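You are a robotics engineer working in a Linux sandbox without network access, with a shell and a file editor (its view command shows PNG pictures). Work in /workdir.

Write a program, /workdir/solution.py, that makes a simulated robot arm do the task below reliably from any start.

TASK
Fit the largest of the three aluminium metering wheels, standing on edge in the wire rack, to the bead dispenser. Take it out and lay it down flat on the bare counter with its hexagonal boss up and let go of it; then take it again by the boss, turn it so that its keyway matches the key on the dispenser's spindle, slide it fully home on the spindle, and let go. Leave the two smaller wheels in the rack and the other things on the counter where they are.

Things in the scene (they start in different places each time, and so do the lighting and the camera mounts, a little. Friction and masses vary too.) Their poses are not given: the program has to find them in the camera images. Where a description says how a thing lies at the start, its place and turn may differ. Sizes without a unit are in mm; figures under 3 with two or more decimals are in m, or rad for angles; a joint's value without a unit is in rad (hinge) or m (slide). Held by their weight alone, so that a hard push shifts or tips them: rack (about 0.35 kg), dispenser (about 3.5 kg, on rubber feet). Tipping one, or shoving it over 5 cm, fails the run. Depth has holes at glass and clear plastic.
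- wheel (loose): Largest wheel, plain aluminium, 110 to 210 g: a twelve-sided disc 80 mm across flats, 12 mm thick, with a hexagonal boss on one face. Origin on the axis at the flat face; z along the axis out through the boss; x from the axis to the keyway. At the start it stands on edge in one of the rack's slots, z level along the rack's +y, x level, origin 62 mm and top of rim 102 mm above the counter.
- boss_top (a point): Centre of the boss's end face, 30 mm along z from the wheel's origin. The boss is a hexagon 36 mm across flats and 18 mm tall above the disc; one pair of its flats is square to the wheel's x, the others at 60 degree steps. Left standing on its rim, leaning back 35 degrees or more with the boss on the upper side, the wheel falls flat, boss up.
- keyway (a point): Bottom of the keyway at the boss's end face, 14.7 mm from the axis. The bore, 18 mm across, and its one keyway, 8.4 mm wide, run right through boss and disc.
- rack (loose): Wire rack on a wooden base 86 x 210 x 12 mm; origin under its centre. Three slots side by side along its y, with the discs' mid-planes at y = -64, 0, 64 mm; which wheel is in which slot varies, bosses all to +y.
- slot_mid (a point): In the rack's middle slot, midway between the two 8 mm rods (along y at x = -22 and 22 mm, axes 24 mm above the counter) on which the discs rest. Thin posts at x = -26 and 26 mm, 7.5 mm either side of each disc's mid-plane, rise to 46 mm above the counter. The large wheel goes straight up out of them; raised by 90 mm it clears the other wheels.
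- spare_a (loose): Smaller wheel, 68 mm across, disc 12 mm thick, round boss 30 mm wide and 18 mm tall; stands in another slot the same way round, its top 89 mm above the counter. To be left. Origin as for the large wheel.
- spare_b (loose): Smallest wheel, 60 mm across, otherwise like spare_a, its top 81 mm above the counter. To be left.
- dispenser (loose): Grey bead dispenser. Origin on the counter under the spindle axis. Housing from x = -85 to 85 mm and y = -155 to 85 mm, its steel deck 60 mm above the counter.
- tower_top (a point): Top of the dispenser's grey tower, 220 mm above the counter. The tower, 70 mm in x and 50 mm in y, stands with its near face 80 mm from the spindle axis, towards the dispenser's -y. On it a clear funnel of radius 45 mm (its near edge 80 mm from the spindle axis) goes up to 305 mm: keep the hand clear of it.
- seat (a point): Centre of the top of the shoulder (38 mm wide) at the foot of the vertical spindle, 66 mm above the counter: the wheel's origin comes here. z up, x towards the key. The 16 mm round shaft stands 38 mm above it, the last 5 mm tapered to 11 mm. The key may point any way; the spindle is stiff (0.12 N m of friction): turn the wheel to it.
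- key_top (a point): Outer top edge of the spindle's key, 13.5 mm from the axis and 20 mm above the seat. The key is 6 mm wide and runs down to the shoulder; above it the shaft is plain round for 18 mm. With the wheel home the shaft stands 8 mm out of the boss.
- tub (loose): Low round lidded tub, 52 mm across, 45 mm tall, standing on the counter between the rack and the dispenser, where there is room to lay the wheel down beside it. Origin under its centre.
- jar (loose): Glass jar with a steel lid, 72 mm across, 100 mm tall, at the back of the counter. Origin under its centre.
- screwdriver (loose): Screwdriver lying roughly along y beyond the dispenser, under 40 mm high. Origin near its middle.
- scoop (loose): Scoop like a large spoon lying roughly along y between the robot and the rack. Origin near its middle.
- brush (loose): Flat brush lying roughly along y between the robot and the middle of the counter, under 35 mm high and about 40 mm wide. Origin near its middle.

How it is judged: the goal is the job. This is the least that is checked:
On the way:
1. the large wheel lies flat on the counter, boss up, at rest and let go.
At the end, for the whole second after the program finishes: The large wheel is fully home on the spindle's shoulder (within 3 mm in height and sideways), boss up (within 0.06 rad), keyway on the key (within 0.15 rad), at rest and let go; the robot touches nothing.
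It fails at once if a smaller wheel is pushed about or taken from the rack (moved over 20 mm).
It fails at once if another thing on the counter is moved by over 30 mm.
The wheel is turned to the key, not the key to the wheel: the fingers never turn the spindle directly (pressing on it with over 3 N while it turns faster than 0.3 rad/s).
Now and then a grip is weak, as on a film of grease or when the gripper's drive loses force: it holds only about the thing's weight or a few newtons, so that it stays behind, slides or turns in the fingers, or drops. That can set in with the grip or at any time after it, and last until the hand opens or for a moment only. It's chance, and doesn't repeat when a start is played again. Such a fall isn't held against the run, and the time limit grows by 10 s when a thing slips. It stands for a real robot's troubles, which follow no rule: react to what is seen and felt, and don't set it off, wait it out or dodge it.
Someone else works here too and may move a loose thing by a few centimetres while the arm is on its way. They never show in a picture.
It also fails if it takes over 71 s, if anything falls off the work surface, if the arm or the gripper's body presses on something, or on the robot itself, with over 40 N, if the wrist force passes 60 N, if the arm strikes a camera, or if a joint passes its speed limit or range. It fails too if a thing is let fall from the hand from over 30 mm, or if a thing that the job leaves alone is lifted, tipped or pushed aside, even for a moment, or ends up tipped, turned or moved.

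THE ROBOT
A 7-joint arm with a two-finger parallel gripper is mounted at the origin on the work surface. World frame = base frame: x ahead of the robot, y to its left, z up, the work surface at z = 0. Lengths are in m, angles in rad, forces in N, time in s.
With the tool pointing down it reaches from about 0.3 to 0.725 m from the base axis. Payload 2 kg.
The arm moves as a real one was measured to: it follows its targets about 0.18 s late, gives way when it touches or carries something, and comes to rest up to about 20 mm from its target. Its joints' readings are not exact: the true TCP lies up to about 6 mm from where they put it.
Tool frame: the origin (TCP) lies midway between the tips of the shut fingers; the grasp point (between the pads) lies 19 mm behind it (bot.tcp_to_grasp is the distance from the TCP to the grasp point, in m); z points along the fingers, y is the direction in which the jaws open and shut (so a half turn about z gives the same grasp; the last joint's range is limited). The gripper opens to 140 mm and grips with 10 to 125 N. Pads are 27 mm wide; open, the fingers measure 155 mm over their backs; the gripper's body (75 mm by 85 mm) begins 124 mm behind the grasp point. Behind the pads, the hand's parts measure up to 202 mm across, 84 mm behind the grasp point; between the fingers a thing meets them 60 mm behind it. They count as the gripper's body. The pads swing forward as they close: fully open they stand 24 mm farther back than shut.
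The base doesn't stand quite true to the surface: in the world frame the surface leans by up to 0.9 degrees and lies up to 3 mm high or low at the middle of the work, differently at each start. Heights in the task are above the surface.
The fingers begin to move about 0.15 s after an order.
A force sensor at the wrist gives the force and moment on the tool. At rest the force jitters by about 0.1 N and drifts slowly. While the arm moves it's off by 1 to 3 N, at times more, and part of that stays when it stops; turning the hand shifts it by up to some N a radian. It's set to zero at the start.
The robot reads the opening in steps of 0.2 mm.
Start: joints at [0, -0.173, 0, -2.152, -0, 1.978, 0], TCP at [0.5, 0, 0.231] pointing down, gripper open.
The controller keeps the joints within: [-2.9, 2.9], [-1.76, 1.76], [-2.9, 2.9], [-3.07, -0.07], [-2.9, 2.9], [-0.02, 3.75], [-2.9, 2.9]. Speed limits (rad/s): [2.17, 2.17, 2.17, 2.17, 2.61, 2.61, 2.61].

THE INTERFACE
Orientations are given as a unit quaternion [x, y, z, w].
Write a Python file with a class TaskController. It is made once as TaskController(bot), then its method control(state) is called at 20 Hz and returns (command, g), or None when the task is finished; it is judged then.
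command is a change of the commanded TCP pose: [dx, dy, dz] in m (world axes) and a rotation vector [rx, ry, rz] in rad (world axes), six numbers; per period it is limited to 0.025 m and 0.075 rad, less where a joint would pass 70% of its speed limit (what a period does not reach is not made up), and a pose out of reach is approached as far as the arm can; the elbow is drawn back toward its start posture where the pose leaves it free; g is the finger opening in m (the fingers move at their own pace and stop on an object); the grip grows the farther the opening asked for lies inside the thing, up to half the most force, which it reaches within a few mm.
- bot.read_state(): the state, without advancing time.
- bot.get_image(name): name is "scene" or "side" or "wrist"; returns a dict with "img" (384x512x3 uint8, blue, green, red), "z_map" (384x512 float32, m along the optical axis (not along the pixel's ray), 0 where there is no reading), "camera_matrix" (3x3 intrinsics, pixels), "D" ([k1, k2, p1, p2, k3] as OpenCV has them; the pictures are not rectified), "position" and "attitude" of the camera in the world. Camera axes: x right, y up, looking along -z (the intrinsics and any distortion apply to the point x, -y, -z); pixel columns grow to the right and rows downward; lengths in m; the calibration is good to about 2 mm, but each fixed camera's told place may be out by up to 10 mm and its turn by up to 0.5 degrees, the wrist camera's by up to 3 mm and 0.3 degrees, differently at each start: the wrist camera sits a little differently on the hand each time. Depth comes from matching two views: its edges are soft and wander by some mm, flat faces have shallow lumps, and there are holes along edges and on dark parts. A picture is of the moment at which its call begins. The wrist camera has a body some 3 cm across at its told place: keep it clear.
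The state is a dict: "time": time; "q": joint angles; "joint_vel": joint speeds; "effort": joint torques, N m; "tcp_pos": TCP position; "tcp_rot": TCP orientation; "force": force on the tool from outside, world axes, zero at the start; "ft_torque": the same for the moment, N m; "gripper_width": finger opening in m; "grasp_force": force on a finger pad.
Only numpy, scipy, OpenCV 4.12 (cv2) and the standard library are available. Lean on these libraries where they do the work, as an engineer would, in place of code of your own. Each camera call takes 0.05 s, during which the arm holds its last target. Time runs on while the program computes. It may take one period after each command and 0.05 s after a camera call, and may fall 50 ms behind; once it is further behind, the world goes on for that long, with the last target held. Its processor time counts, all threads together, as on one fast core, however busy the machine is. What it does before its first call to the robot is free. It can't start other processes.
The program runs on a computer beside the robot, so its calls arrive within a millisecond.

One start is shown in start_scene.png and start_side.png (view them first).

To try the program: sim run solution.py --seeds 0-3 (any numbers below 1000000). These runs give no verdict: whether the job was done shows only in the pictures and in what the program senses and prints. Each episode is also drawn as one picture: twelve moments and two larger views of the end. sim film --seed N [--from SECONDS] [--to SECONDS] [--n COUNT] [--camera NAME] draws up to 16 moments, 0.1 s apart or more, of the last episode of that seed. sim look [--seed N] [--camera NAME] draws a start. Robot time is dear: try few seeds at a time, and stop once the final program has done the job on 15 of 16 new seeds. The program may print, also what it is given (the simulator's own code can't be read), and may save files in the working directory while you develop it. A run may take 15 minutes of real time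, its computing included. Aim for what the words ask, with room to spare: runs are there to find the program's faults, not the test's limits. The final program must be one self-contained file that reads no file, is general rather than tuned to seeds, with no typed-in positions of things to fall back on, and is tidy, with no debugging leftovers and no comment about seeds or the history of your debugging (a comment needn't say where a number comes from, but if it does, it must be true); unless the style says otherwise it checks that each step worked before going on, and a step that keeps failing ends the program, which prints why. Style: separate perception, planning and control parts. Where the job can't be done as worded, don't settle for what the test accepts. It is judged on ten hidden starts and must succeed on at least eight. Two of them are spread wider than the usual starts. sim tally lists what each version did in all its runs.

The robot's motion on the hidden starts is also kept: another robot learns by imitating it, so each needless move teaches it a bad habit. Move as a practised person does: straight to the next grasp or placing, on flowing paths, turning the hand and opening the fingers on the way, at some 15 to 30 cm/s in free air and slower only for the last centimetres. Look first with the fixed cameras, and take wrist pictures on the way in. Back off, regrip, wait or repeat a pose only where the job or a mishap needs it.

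View /workdir/start_scene.png

View /workdir/start_side.png

```bash
cd /workdir; ls -la; sim --help; sim run --help; sim look --help; sim film --help; nproc; python3 -V; python3 -c "import matplotlib"
```

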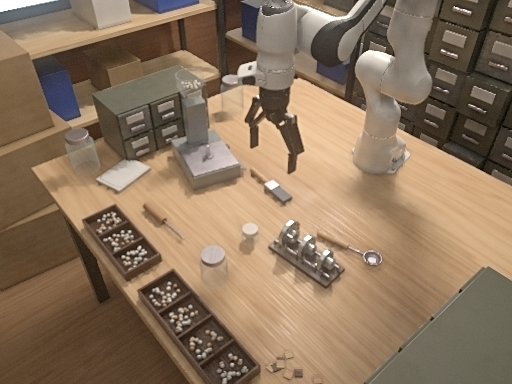

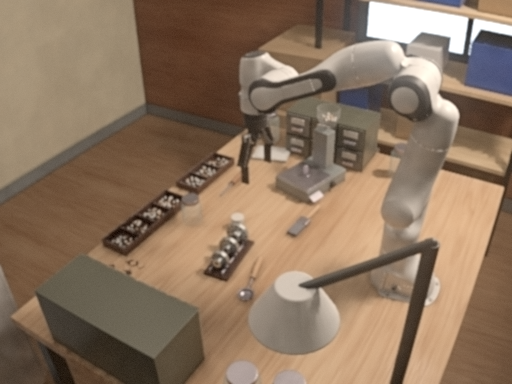

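```text
total 564
drwxr-xr-x  3 agent agent   4096 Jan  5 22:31 .
drwxr-xr-x 23 root  root    4096 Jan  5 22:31 ..
drwxr-xr-x  2 agent agent   4096 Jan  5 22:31 pics
-rw-r--r--  1 agent agent 305373 Jan  1  1970 start_scene.png
-rw-r--r--  1 agent agent 257041 Jan  1  1970 start_side.png
usage: sim [-h] {run,look,film,tally} ...

positional arguments:
  {run,look,film,tally}

options:
  -h, --help            show this help message and exit
usage: sim run [-h] [--seeds SEEDS] [--film] program

positional arguments:
  program

options:
  -h, --help     show this help message and exit
  --seeds SEEDS
  --film
usage: sim look [-h] [--seed SEED] [--camera CAMERA]

options:
  -h, --help       show this help message and exit
  --seed SEED
  --camera CAMERA
usage: sim film [-h] [--seed SEED] [--from START] [--to STOP] [--n N]
                [--camera CAMERA]

options:
  -h, --help       show this help message and exit
  --seed SEED
  --from START
  --to STOP
  --n N
  --camera CAMERA
4
Python 3.13.15
Traceback (most recent call last):
  File "<string>", line 1, in <module>
    import matplotlib
ModuleNotFoundError: No module named 'matplotlib'
```

```bash
cd /workdir; mkdir -p d; cat > grab.py <<'E'
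import pickle,time,numpy as np
class TaskController:
    def __init__(s,bot):
        s.bot=bot
    def control(s,st):
        d={n:s.bot.get_image(n) for n in("scene","side","wrist")}
        d['st']=st
        print(st, s.bot.tcp_to_grasp, [a for a in dir(s.bot) if a[0]!='_'])
        for n in ("scene","side","wrist"): print(n,{k:v for k,v in d[n].items() if k not in('img','z_map')})
        pickle.dump(d,open('d/start_%d.pkl'%time.time_ns(),'wb'))
        return None
E
time sim run grab.py --seeds 0; ls d pics; sim look --seed 0 --camera wrist
```

```text
seed 0: ran (1.45 s)
  peaks (forces smoothed over 0.04 s; joint_speed as a share of its limit): {'wrist_N': 0.03, 'joint_speed': 0.0}
  printed:
    {'time': 0.0, 'q': array([-2.40304945e-06, -1.72451821e-01,  4.88739424e-06, -2.15344477e+00,
           -1.45832563e-07,  1.97837362e+00,  4.89209354e-06]), 'joint_vel': array([-0.0026825 , -0.0011314 , -0.00265747, -0.00060727,  0.00117983,
            0.00416301,  0.00042645]), 'effort': array([ -0.22201624, -25.83871509,  -0.43654288,  24.20748311,
             0.63191259,   2.63031094,   0.05091856]), 'tcp_pos': array([4.99176315e-01, 1.07557830e-06, 2.29895113e-01]), 'tcp_rot': array([ 9.99999142e-01, -1.21167920e-06, -1.30966337e-03,  4.91022152e-07]), 'force': array([0., 0., 0.]), 'ft_torque': array([-0.00235917, -0.001526  , -0.00354856]), 'grasp_force': 0.0, 'gripper_width': 0.139965} 0.0188 ['Unreachable', 'get_image', 'read_state', 'tcp_to_grasp']
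    scene {'camera_matrix': array([[447.63905989,   0.        , 259.15494988],
           [  0.        , 447.63905989, 191.99724996],
           [  0.        ,   0.        ,   1.        ]]), 'D': array([0.01759197, 0.        , 0.        , 0.        , 0.        ]), 'position': array([1.12633947, 0.7064223 , 1.02077242]), 'attitude': array([0.1443383 , 0.37118506, 0.86235807, 0.31261265])}
    side {'camera_matrix': array([[523.93874623,   0.        , 254.01720827],
           [  0.        , 523.93874623, 190.1188639 ],
           [  0.        ,   0.        ,   1.        ]]), 'D': array([-0.19655952,  0.        ,  0.        ,  0.        ,  0.        ]), 'position': array([-0.23525537,  1.21709552,  1.15328836]), 'attitude': array([-0.1221703 ,  0.44442386,  0.85195443, -0.24846629])}
    wrist {'camera_matrix': array([[358.5253668 ,   0.        , 259.55517058],
           [  0.        , 358.5253668 , 189.77971659],
           [  0.        ,   0.        ,   1.        ]]), 'D': array([-0.02537274,  0.        ,  0.        ,  0.        ,  0.        ]), 'position': array([ 0.43399286, -0.01143035,  0.45174827]), 'attitude': array([-0.06959464, -0.06963926,  0.70312686,  0.70421558])}
1 run
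d:
start_1799188313585398401.pkl

pics:
picture: /workdir/pics/look_1.png

real	0m4.702s
user	0m0.032s
sys	0m0.001s
```

```bash
cd /workdir; sim run grab.py --seeds 1-7 | grep -v '^ ' ; ls d pics; cat > viz.py <<'E'
import pickle,glob,numpy as np,cv2
from scipy.spatial.transform import Rotation as R
def cloud(c):
    h,w=c['z_map'].shape
    u,v=np.meshgrid(np.arange(w),np.arange(h))
    p=cv2.undistortPoints(np.stack([u,v],-1).reshape(-1,1,2).astype(np.float32),c['camera_matrix'],c['D']).reshape(h,w,2)
    z=c['z_map']
    P=np.stack([p[...,0]*z,-p[...,1]*z,-z],-1)
    return P@R.from_quat(c['attitude']).as_matrix().T+c['position'], z>0
def top(c,res=0.002,x=(0.1,0.95),y=(-0.6,0.5),zmax=0.15):
    P,ok=cloud(c);P=P[ok];col=c['img'][ok]
    m=P[:,2]<0.225;P=P[m];col=col[m]
    o=np.argsort(P[:,2]);P=P[o];col=col[o]
    H=int((x[1]-x[0])/res);W=int((y[1]-y[0])/res)
    i=((P[:,0]-x[0])/res).astype(int);j=((P[:,1]-y[0])/res).astype(int)
    m=(i>=0)&(i<H)&(j>=0)&(j<W)
    a=np.zeros((H,W,3),np.uint8);b=a.copy()
    a[i[m],j[m]]=col[m]
    b[i[m],j[m]]=cv2.applyColorMap(np.clip((P[m,2]+.02)/zmax*255,0,255).astype(np.uint8),cv2.COLORMAP_TURBO)[:,0]
    return a,b
if __name__=='__main__':
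    fs=sorted(glob.glob('d/start*'))
    ds=[pickle.load(open(f,'rb')) for f in fs]
    for n in('scene','side','wrist'):
        cv2.imwrite(f'pics/all_{n}.png',np.vstack([np.hstack([d[n]['img'] for d in ds[k:k+4]]) for k in(0,4)]))
    d=ds[0]
    cv2.imwrite('pics/top.png',np.hstack([np.vstack(top(d[n])) for n in('scene','side','wrist')]))
E
python3 viz.py
```

View /workdir/pics/all_scene.png

View /workdir/pics/all_wrist.png

View /workdir/pics/top.png

```text
seed 1: ran (1.45 s)
seed 2: ran (1.45 s)
seed 3: ran (1.45 s)
seed 4: ran (1.45 s)
seed 5: ran (1.45 s)
seed 6: ran (1.45 s)
seed 7: ran (1.45 s)
7 run
d:
start_1799188313585398401.pkl
start_1799188328421499466.pkl
start_1799188328510112031.pkl
start_1799188328537119360.pkl
start_1799188328597143436.pkl
start_1799188333065229100.pkl
start_1799188333356874012.pkl
start_1799188333526727692.pkl

pics:
look_1.png
```

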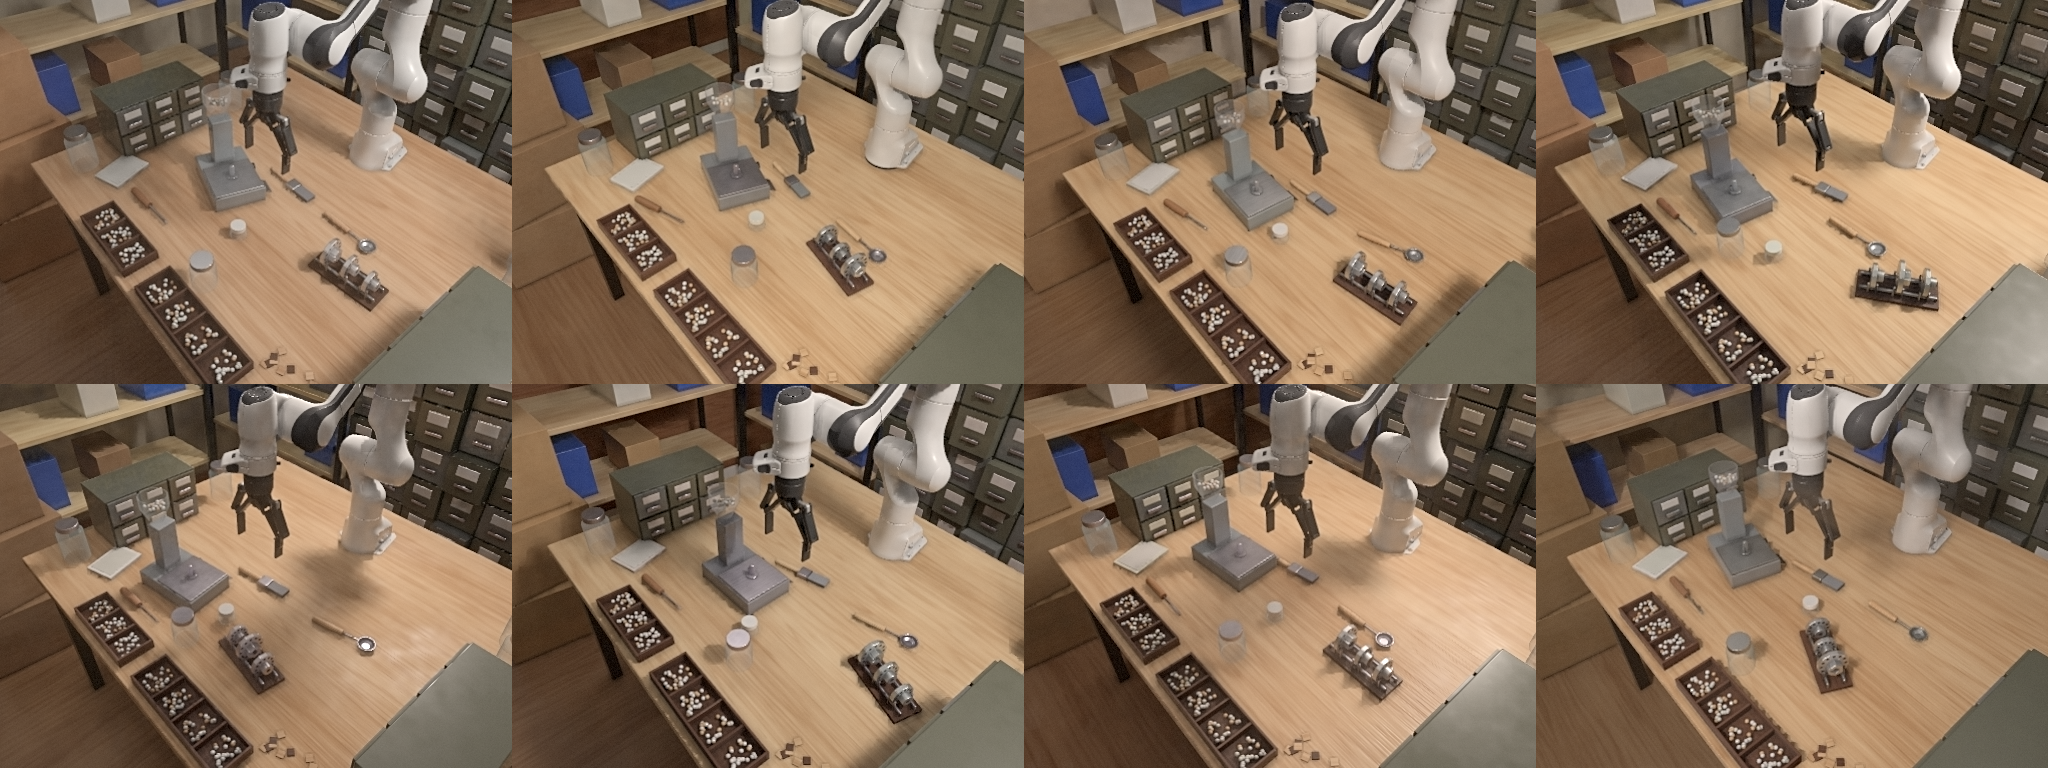

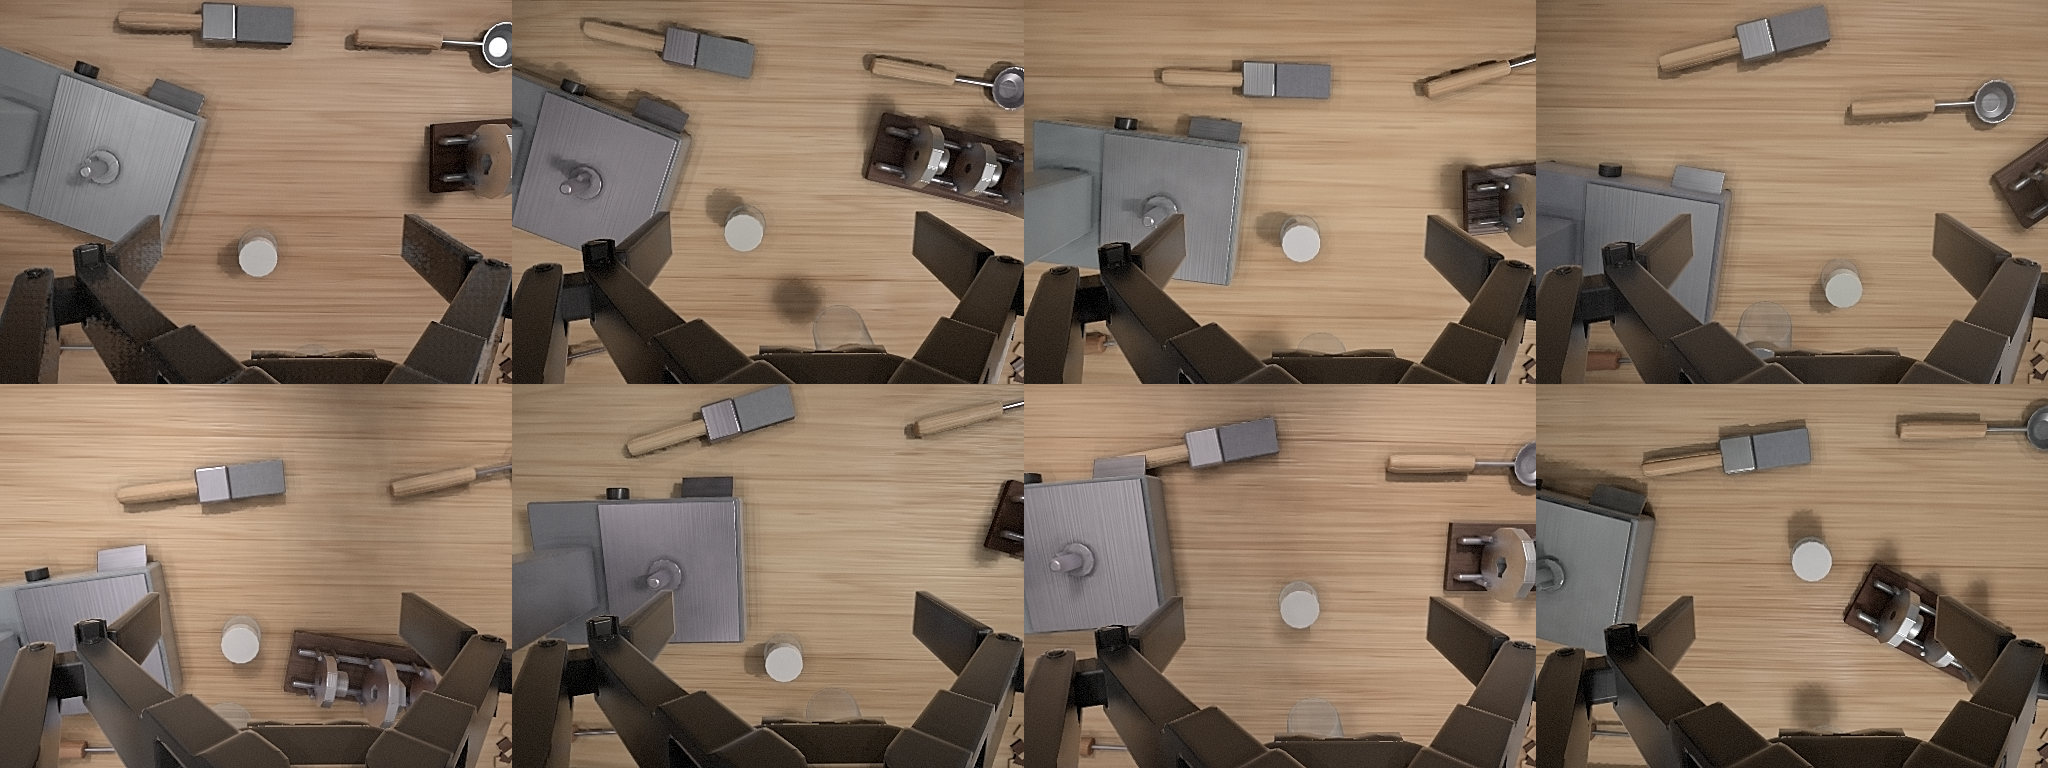

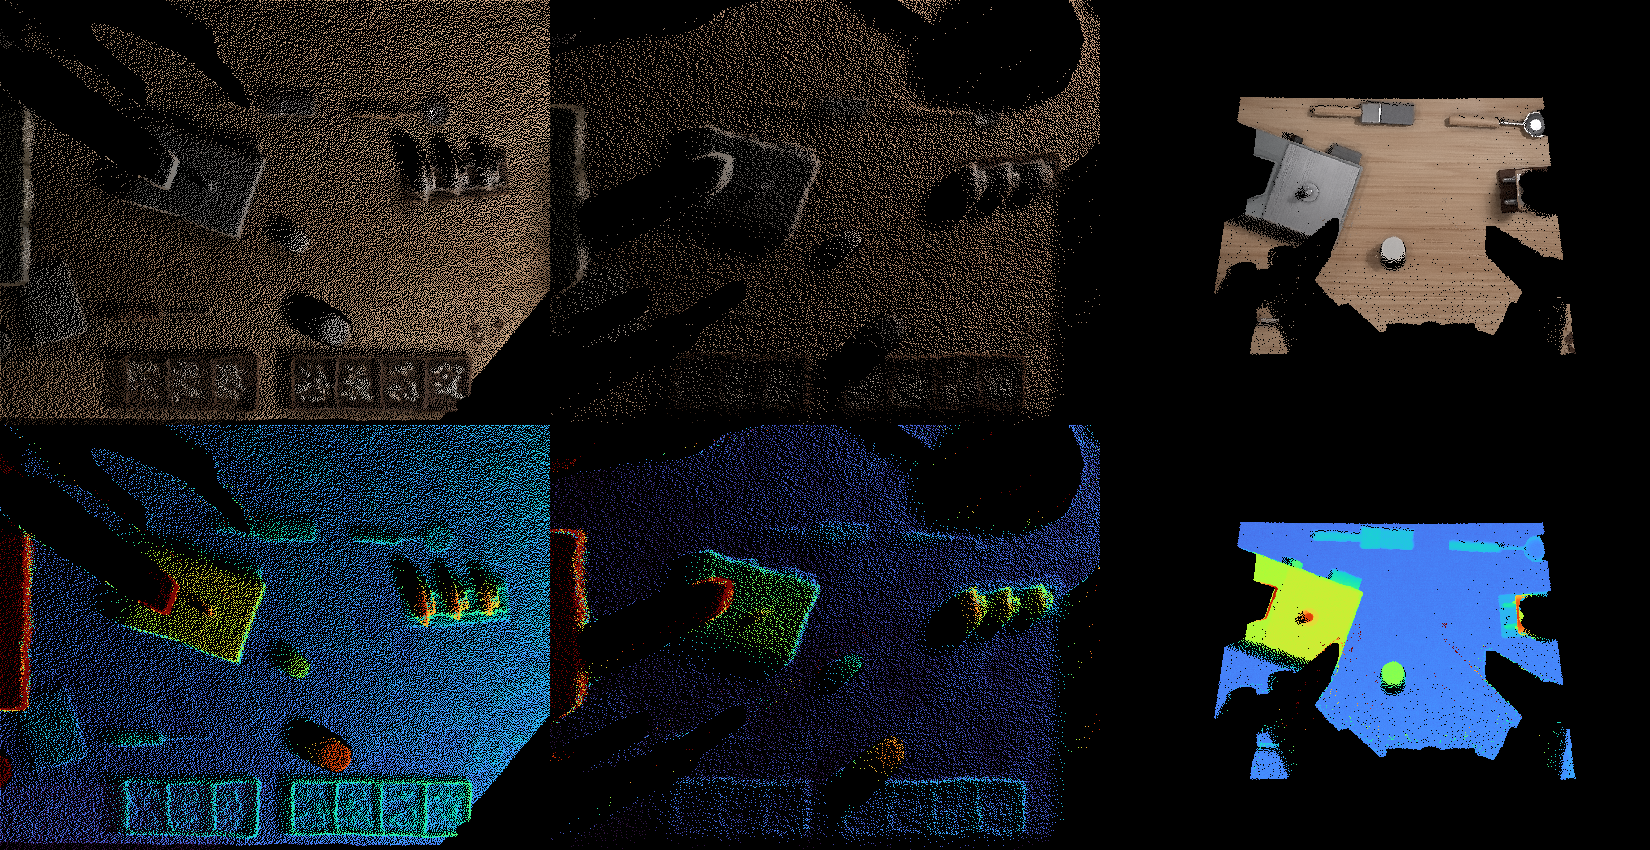

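```bash
cd /workdir; cat > t1.py <<'E'
from viz import *
np.set_printoptions(precision=4,suppress=True)
ds=[pickle.load(open(f,'rb')) for f in sorted(glob.glob('d/start*'))]
def fk(q):
    a=[0,0,0,.0825,-.0825,0,.088];d=[.333,0,.316,0,.384,0,.107];al=np.array([0,-1,1,1,-1,1,1])*np.pi/2
    T=np.eye(4)
    for i in range(7):
        c,s,ca,sa=np.cos(q[i]),np.sin(q[i]),np.cos(al[i]),np.sin(al[i])
        T=T@np.array([[c,-s,0,a[i]],[s*ca,c*ca,-sa,-sa*d[i]],[s*sa,c*sa,ca,ca*d[i]],[0,0,0,1]])
    return T
for d in ds:
    st=d['st'];Rt=R.from_quat(st['tcp_rot']);c=d['wrist'];T=fk(st['q'])
    print(Rt.inv().apply(c['position']-st['tcp_pos']),(Rt.inv()*R.from_quat(c['attitude'])).as_euler('xyz',True),c['camera_matrix'][0,0],T[:3,:3].T@(st['tcp_pos']-T[:3,3]),(R.from_matrix(T[:3,:3]).inv()*Rt).as_rotvec())
pts=[(0,98,168),(1,66,183),(2,135,212),(5,150,192),(6,48,175),(7,12,190)]
ims=[cv2.resize(cv2.getRectSubPix(ds[k]['wrist']['img'],(64,64),(u,v)),None,fx=5,fy=5,interpolation=cv2.INTER_CUBIC) for k,u,v in pts]
z=ds[0]['wrist']['z_map'];zz=cv2.applyColorMap(np.clip(z/.5*255,0,255).astype(np.uint8),cv2.COLORMAP_TURBO)
cv2.imwrite('pics/t.png',np.vstack([np.hstack(ims[:3]),np.hstack(ims[3:]),cv2.resize(zz,(960,720))]))
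E
python3 t1.py
```

View /workdir/pics/t.png

```text
[-0.0658  0.0114 -0.2217] [168.5497   0.0126 -89.9127] 358.5253667958801 [ 0.     -0.      0.2439] [ 0.  0. -0.]
[-0.0658  0.0114 -0.2217] [168.5499   0.0123 -89.9128] 358.5253667958801 [-0.     -0.      0.2439] [ 0. -0. -0.]
[-0.0658  0.0114 -0.2217] [168.5501   0.0127 -89.9122] 358.5253667958801 [-0.     -0.      0.2439] [ 0. -0. -0.]
[-0.0658  0.0114 -0.2217] [168.5498   0.0125 -89.9125] 358.5253667958801 [ 0.     -0.      0.2439] [ 0.  0. -0.]
[-0.0658  0.0114 -0.2217] [168.55     0.0125 -89.9122] 358.5253667958801 [ 0.     -0.      0.2439] [ 0.  0. -0.]
[-0.0658  0.0114 -0.2217] [168.5496   0.0124 -89.9122] 358.5253667958801 [-0.     -0.      0.2439] [ 0.  0. -0.]
[-0.0658  0.0114 -0.2217] [168.5502   0.0127 -89.9126] 358.5253667958801 [ 0.     -0.      0.2439] [ 0.  0. -0.]
[-0.0658  0.0114 -0.2217] [168.5493   0.0124 -89.9127] 358.5253667958801 [ 0.     -0.      0.2439] [ 0.  0. -0.]
```

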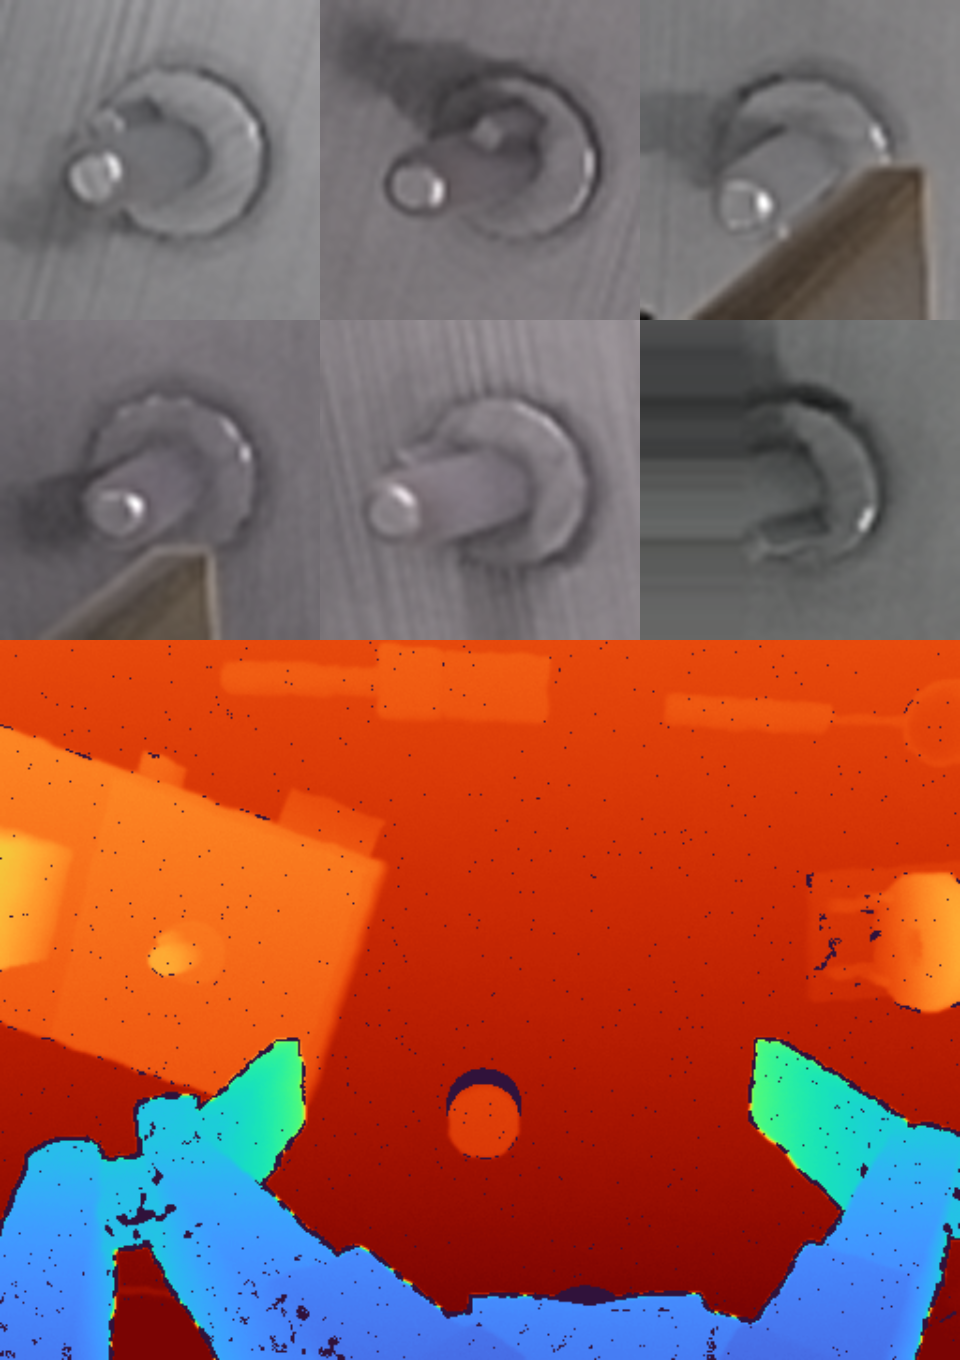

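```bash
cd /workdir; cat > ex1.py <<'E'
import pickle,time,numpy as np,cv2
from scipy.spatial.transform import Rotation as R
from scipy import ndimage as ni
def cloud(c):
    h,w=c['z_map'].shape
    u,v=np.meshgrid(np.arange(w),np.arange(h))
    p=cv2.undistortPoints(np.stack([u,v],-1).reshape(-1,1,2).astype(np.float32),c['camera_matrix'],c['D']).reshape(h,w,2)
    z=c['z_map']
    P=np.stack([p[...,0]*z,-p[...,1]*z,-z],-1)
    return (P@R.from_quat(c['attitude']).as_matrix().T+c['position'])[z>0]
def coarse(c):
    P=cloud(c);P=P[(P[:,0]>.25)&(P[:,0]<.78)&(abs(P[:,1])<.5)]
    A=np.c_[P[:,:2],np.ones(len(P))];k=np.array([0,0,np.median(P[:,2])])
    for t in(.02,.01,.005,.004):
        m=abs(P[:,2]-A@k)<t;k=np.linalg.lstsq(A[m],P[m,2],rcond=None)[0]
    h=P[:,2]-A@k;m=(h>.035)&(h<.12);Q=P[m];h=h[m]
    ij=((Q[:,:2]-[.25,-.5])/.005).astype(int);g=np.zeros((110,201),bool);g[ij[:,0],ij[:,1]]=1
    L,n=ni.label(ni.binary_dilation(g,iterations=2));l=L[ij[:,0],ij[:,1]];out={}
    for i in range(1,n+1):
        q=Q[l==i]
        if len(q)<300: continue
        c,(a,b),an=cv2.minAreaRect(q[:,:2].astype(np.float32));an=np.radians(an)
        if a>b:a,b,an=b,a,an-np.pi/2
        out['disp' if a>.14 else 'rack' if b>.13 else 'x']=(np.array(c),an)
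    return out
DOWN=R.from_quat([1,0,0,0])
def Rz(a):return R.from_rotvec([0,0,a])
class TaskController:
    def __init__(s,bot):
        s.bot=bot;s.g=s.run();s.log=[];s.ims=[];s.w=.14
    def control(s,st):
        s.st=st
        c=next(s.g,None)
        s.log.append((st,s.p.copy(),s.r.as_quat()))
        if c is None:
            pickle.dump((s.log,s.ims),open('d/ex1_%d.pkl'%time.time_ns(),'wb'));return None
        return c,s.w
    def snap(s):
        st=s.bot.read_state();s.ims.append((st,s.bot.get_image('wrist')))
    def go(s,p,r,T,hold=0,snaps=()):
        p0,r0=s.p,s.r;rv=(r*r0.inv()).as_rotvec();n=int(T*20)
        for i in range(1,n+1+int(hold*20)):
            u=min(1,i/n);u=u**3*(10-15*u+6*u*u)
            pp=p0+(p-p0)*u;rr=R.from_rotvec(rv*u)*r0
            c=np.r_[pp-s.p,(rr*s.r.inv()).as_rotvec()];s.p,s.r=pp,rr
            if i in snaps:s.snap()
            yield c
    def run(s):
        s.p=s.st['tcp_pos'].copy();s.r=R.from_quat(s.st['tcp_rot'])
        o=coarse(s.bot.get_image('scene'));print(o);s.snap()
        c,a=o['rack'];r=Rz(a)*R.from_rotvec([-np.pi/4,0,0])*Rz(np.pi/2)*DOWN
        s.w=.1
        p=np.r_[c,.062]-r.apply([0,0,.13])
        yield from s.go(p,r,2.8,1.,snaps=(25,35));s.snap()
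        c,a=o['disp'];sp=np.r_[c,0]+Rz(a).apply([0,.035,0])
        r=Rz(a)*DOWN;s.w=.036
        yield from s.go(sp+Rz(a).apply([.05,.13,.14]),r,2.8,.6);s.snap()
        yield from s.go(sp+Rz(a).apply([.06,.06,.14]),r,.7,.6);s.snap()
        yield from s.go(sp+Rz(a).apply([.06,.01,.135]),r,.7,1);s.snap()
        for d in([.002,0,0],[.002,0,0],[.004,0,0],[-.004,0,0],[-.004,0,0],[0,.004,0],[0,.004,0],[0,0,.004],[0,0,-.008]):
            yield from s.go(s.p+d,r,.1,.7)
        s.snap()
E
sim run ex1.py --seeds 0-2; ls d pics
```

```text
seed 0: ran (19.15 s)
  peaks (forces smoothed over 0.04 s; joint_speed as a share of its limit): {'wrist_N': 8.53, 'joint_speed': 0.59}
  printed:
    {'disp': (array([ 0.4432261 , -0.22715554]), np.float64(-0.34233391179536365)), 'rack': (array([0.45664093, 0.31371397]), np.float64(-0.044924198638274015)), 'x': (array([0.75268418, 0.04815729]), np.float64(0.00643285260937014))}
seed 1: stopped at 0.10 s: the program stopped with an error, or used up its computing time (0.1 s)
  peaks (forces smoothed over 0.04 s; joint_speed as a share of its limit): {'wrist_N': 0.02, 'joint_speed': 0.0}
  printed:
    Traceback (most recent call last):
      File "/workdir/ex1.py", line 33, in control
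        c=next(s.g,None)
      File "/workdir/ex1.py", line 51, in run
        c,a=o['rack'];r=Rz(a)*R.from_rotvec([-np.pi/4,0,0])*Rz(np.pi/2)*DOWN
            ~^^^^^^^^
    KeyError: 'rack'
    {'x': (array([0.43964505, 0.38354993]), np.float64(0.6748930902837549)), 'disp': (array([ 0.59322637, -0.18580496]), np.float64(-0.30665967057126164))}
seed 2: ran (19.15 s)
  peaks (forces smoothed over 0.04 s; joint_speed as a share of its limit): {'wrist_N': 9.17, 'joint_speed': 0.61}; upsets: ['dispenser was moved 19 mm at 6.2 s']
  printed:
    {'disp': (array([ 0.52313089, -0.17694357]), np.float64(-0.08887008505010763)), 'rack': (array([0.50882739, 0.33693498]), np.float64(0.03375445785983168)), 'x': (array([0.74001312, 0.04062878]), np.float64(-0.432403484600443))}
seed 0 drawn, picture: /workdir/pics/film_11_0.png
seed 2 drawn, picture: /workdir/pics/film_11_2.png
3 run
d:
ex1_1799188687553531451.pkl
ex1_1799188690133672797.pkl
start_1799188313585398401.pkl
start_1799188328421499466.pkl
start_1799188328510112031.pkl
start_1799188328537119360.pkl
start_1799188328597143436.pkl
start_1799188333065229100.pkl
start_1799188333356874012.pkl
start_1799188333526727692.pkl

pics:
all_scene.png
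all_side.png
all_wrist.png
film_11_0.png
film_11_2.png
look_1.png
t.png
top.png
```

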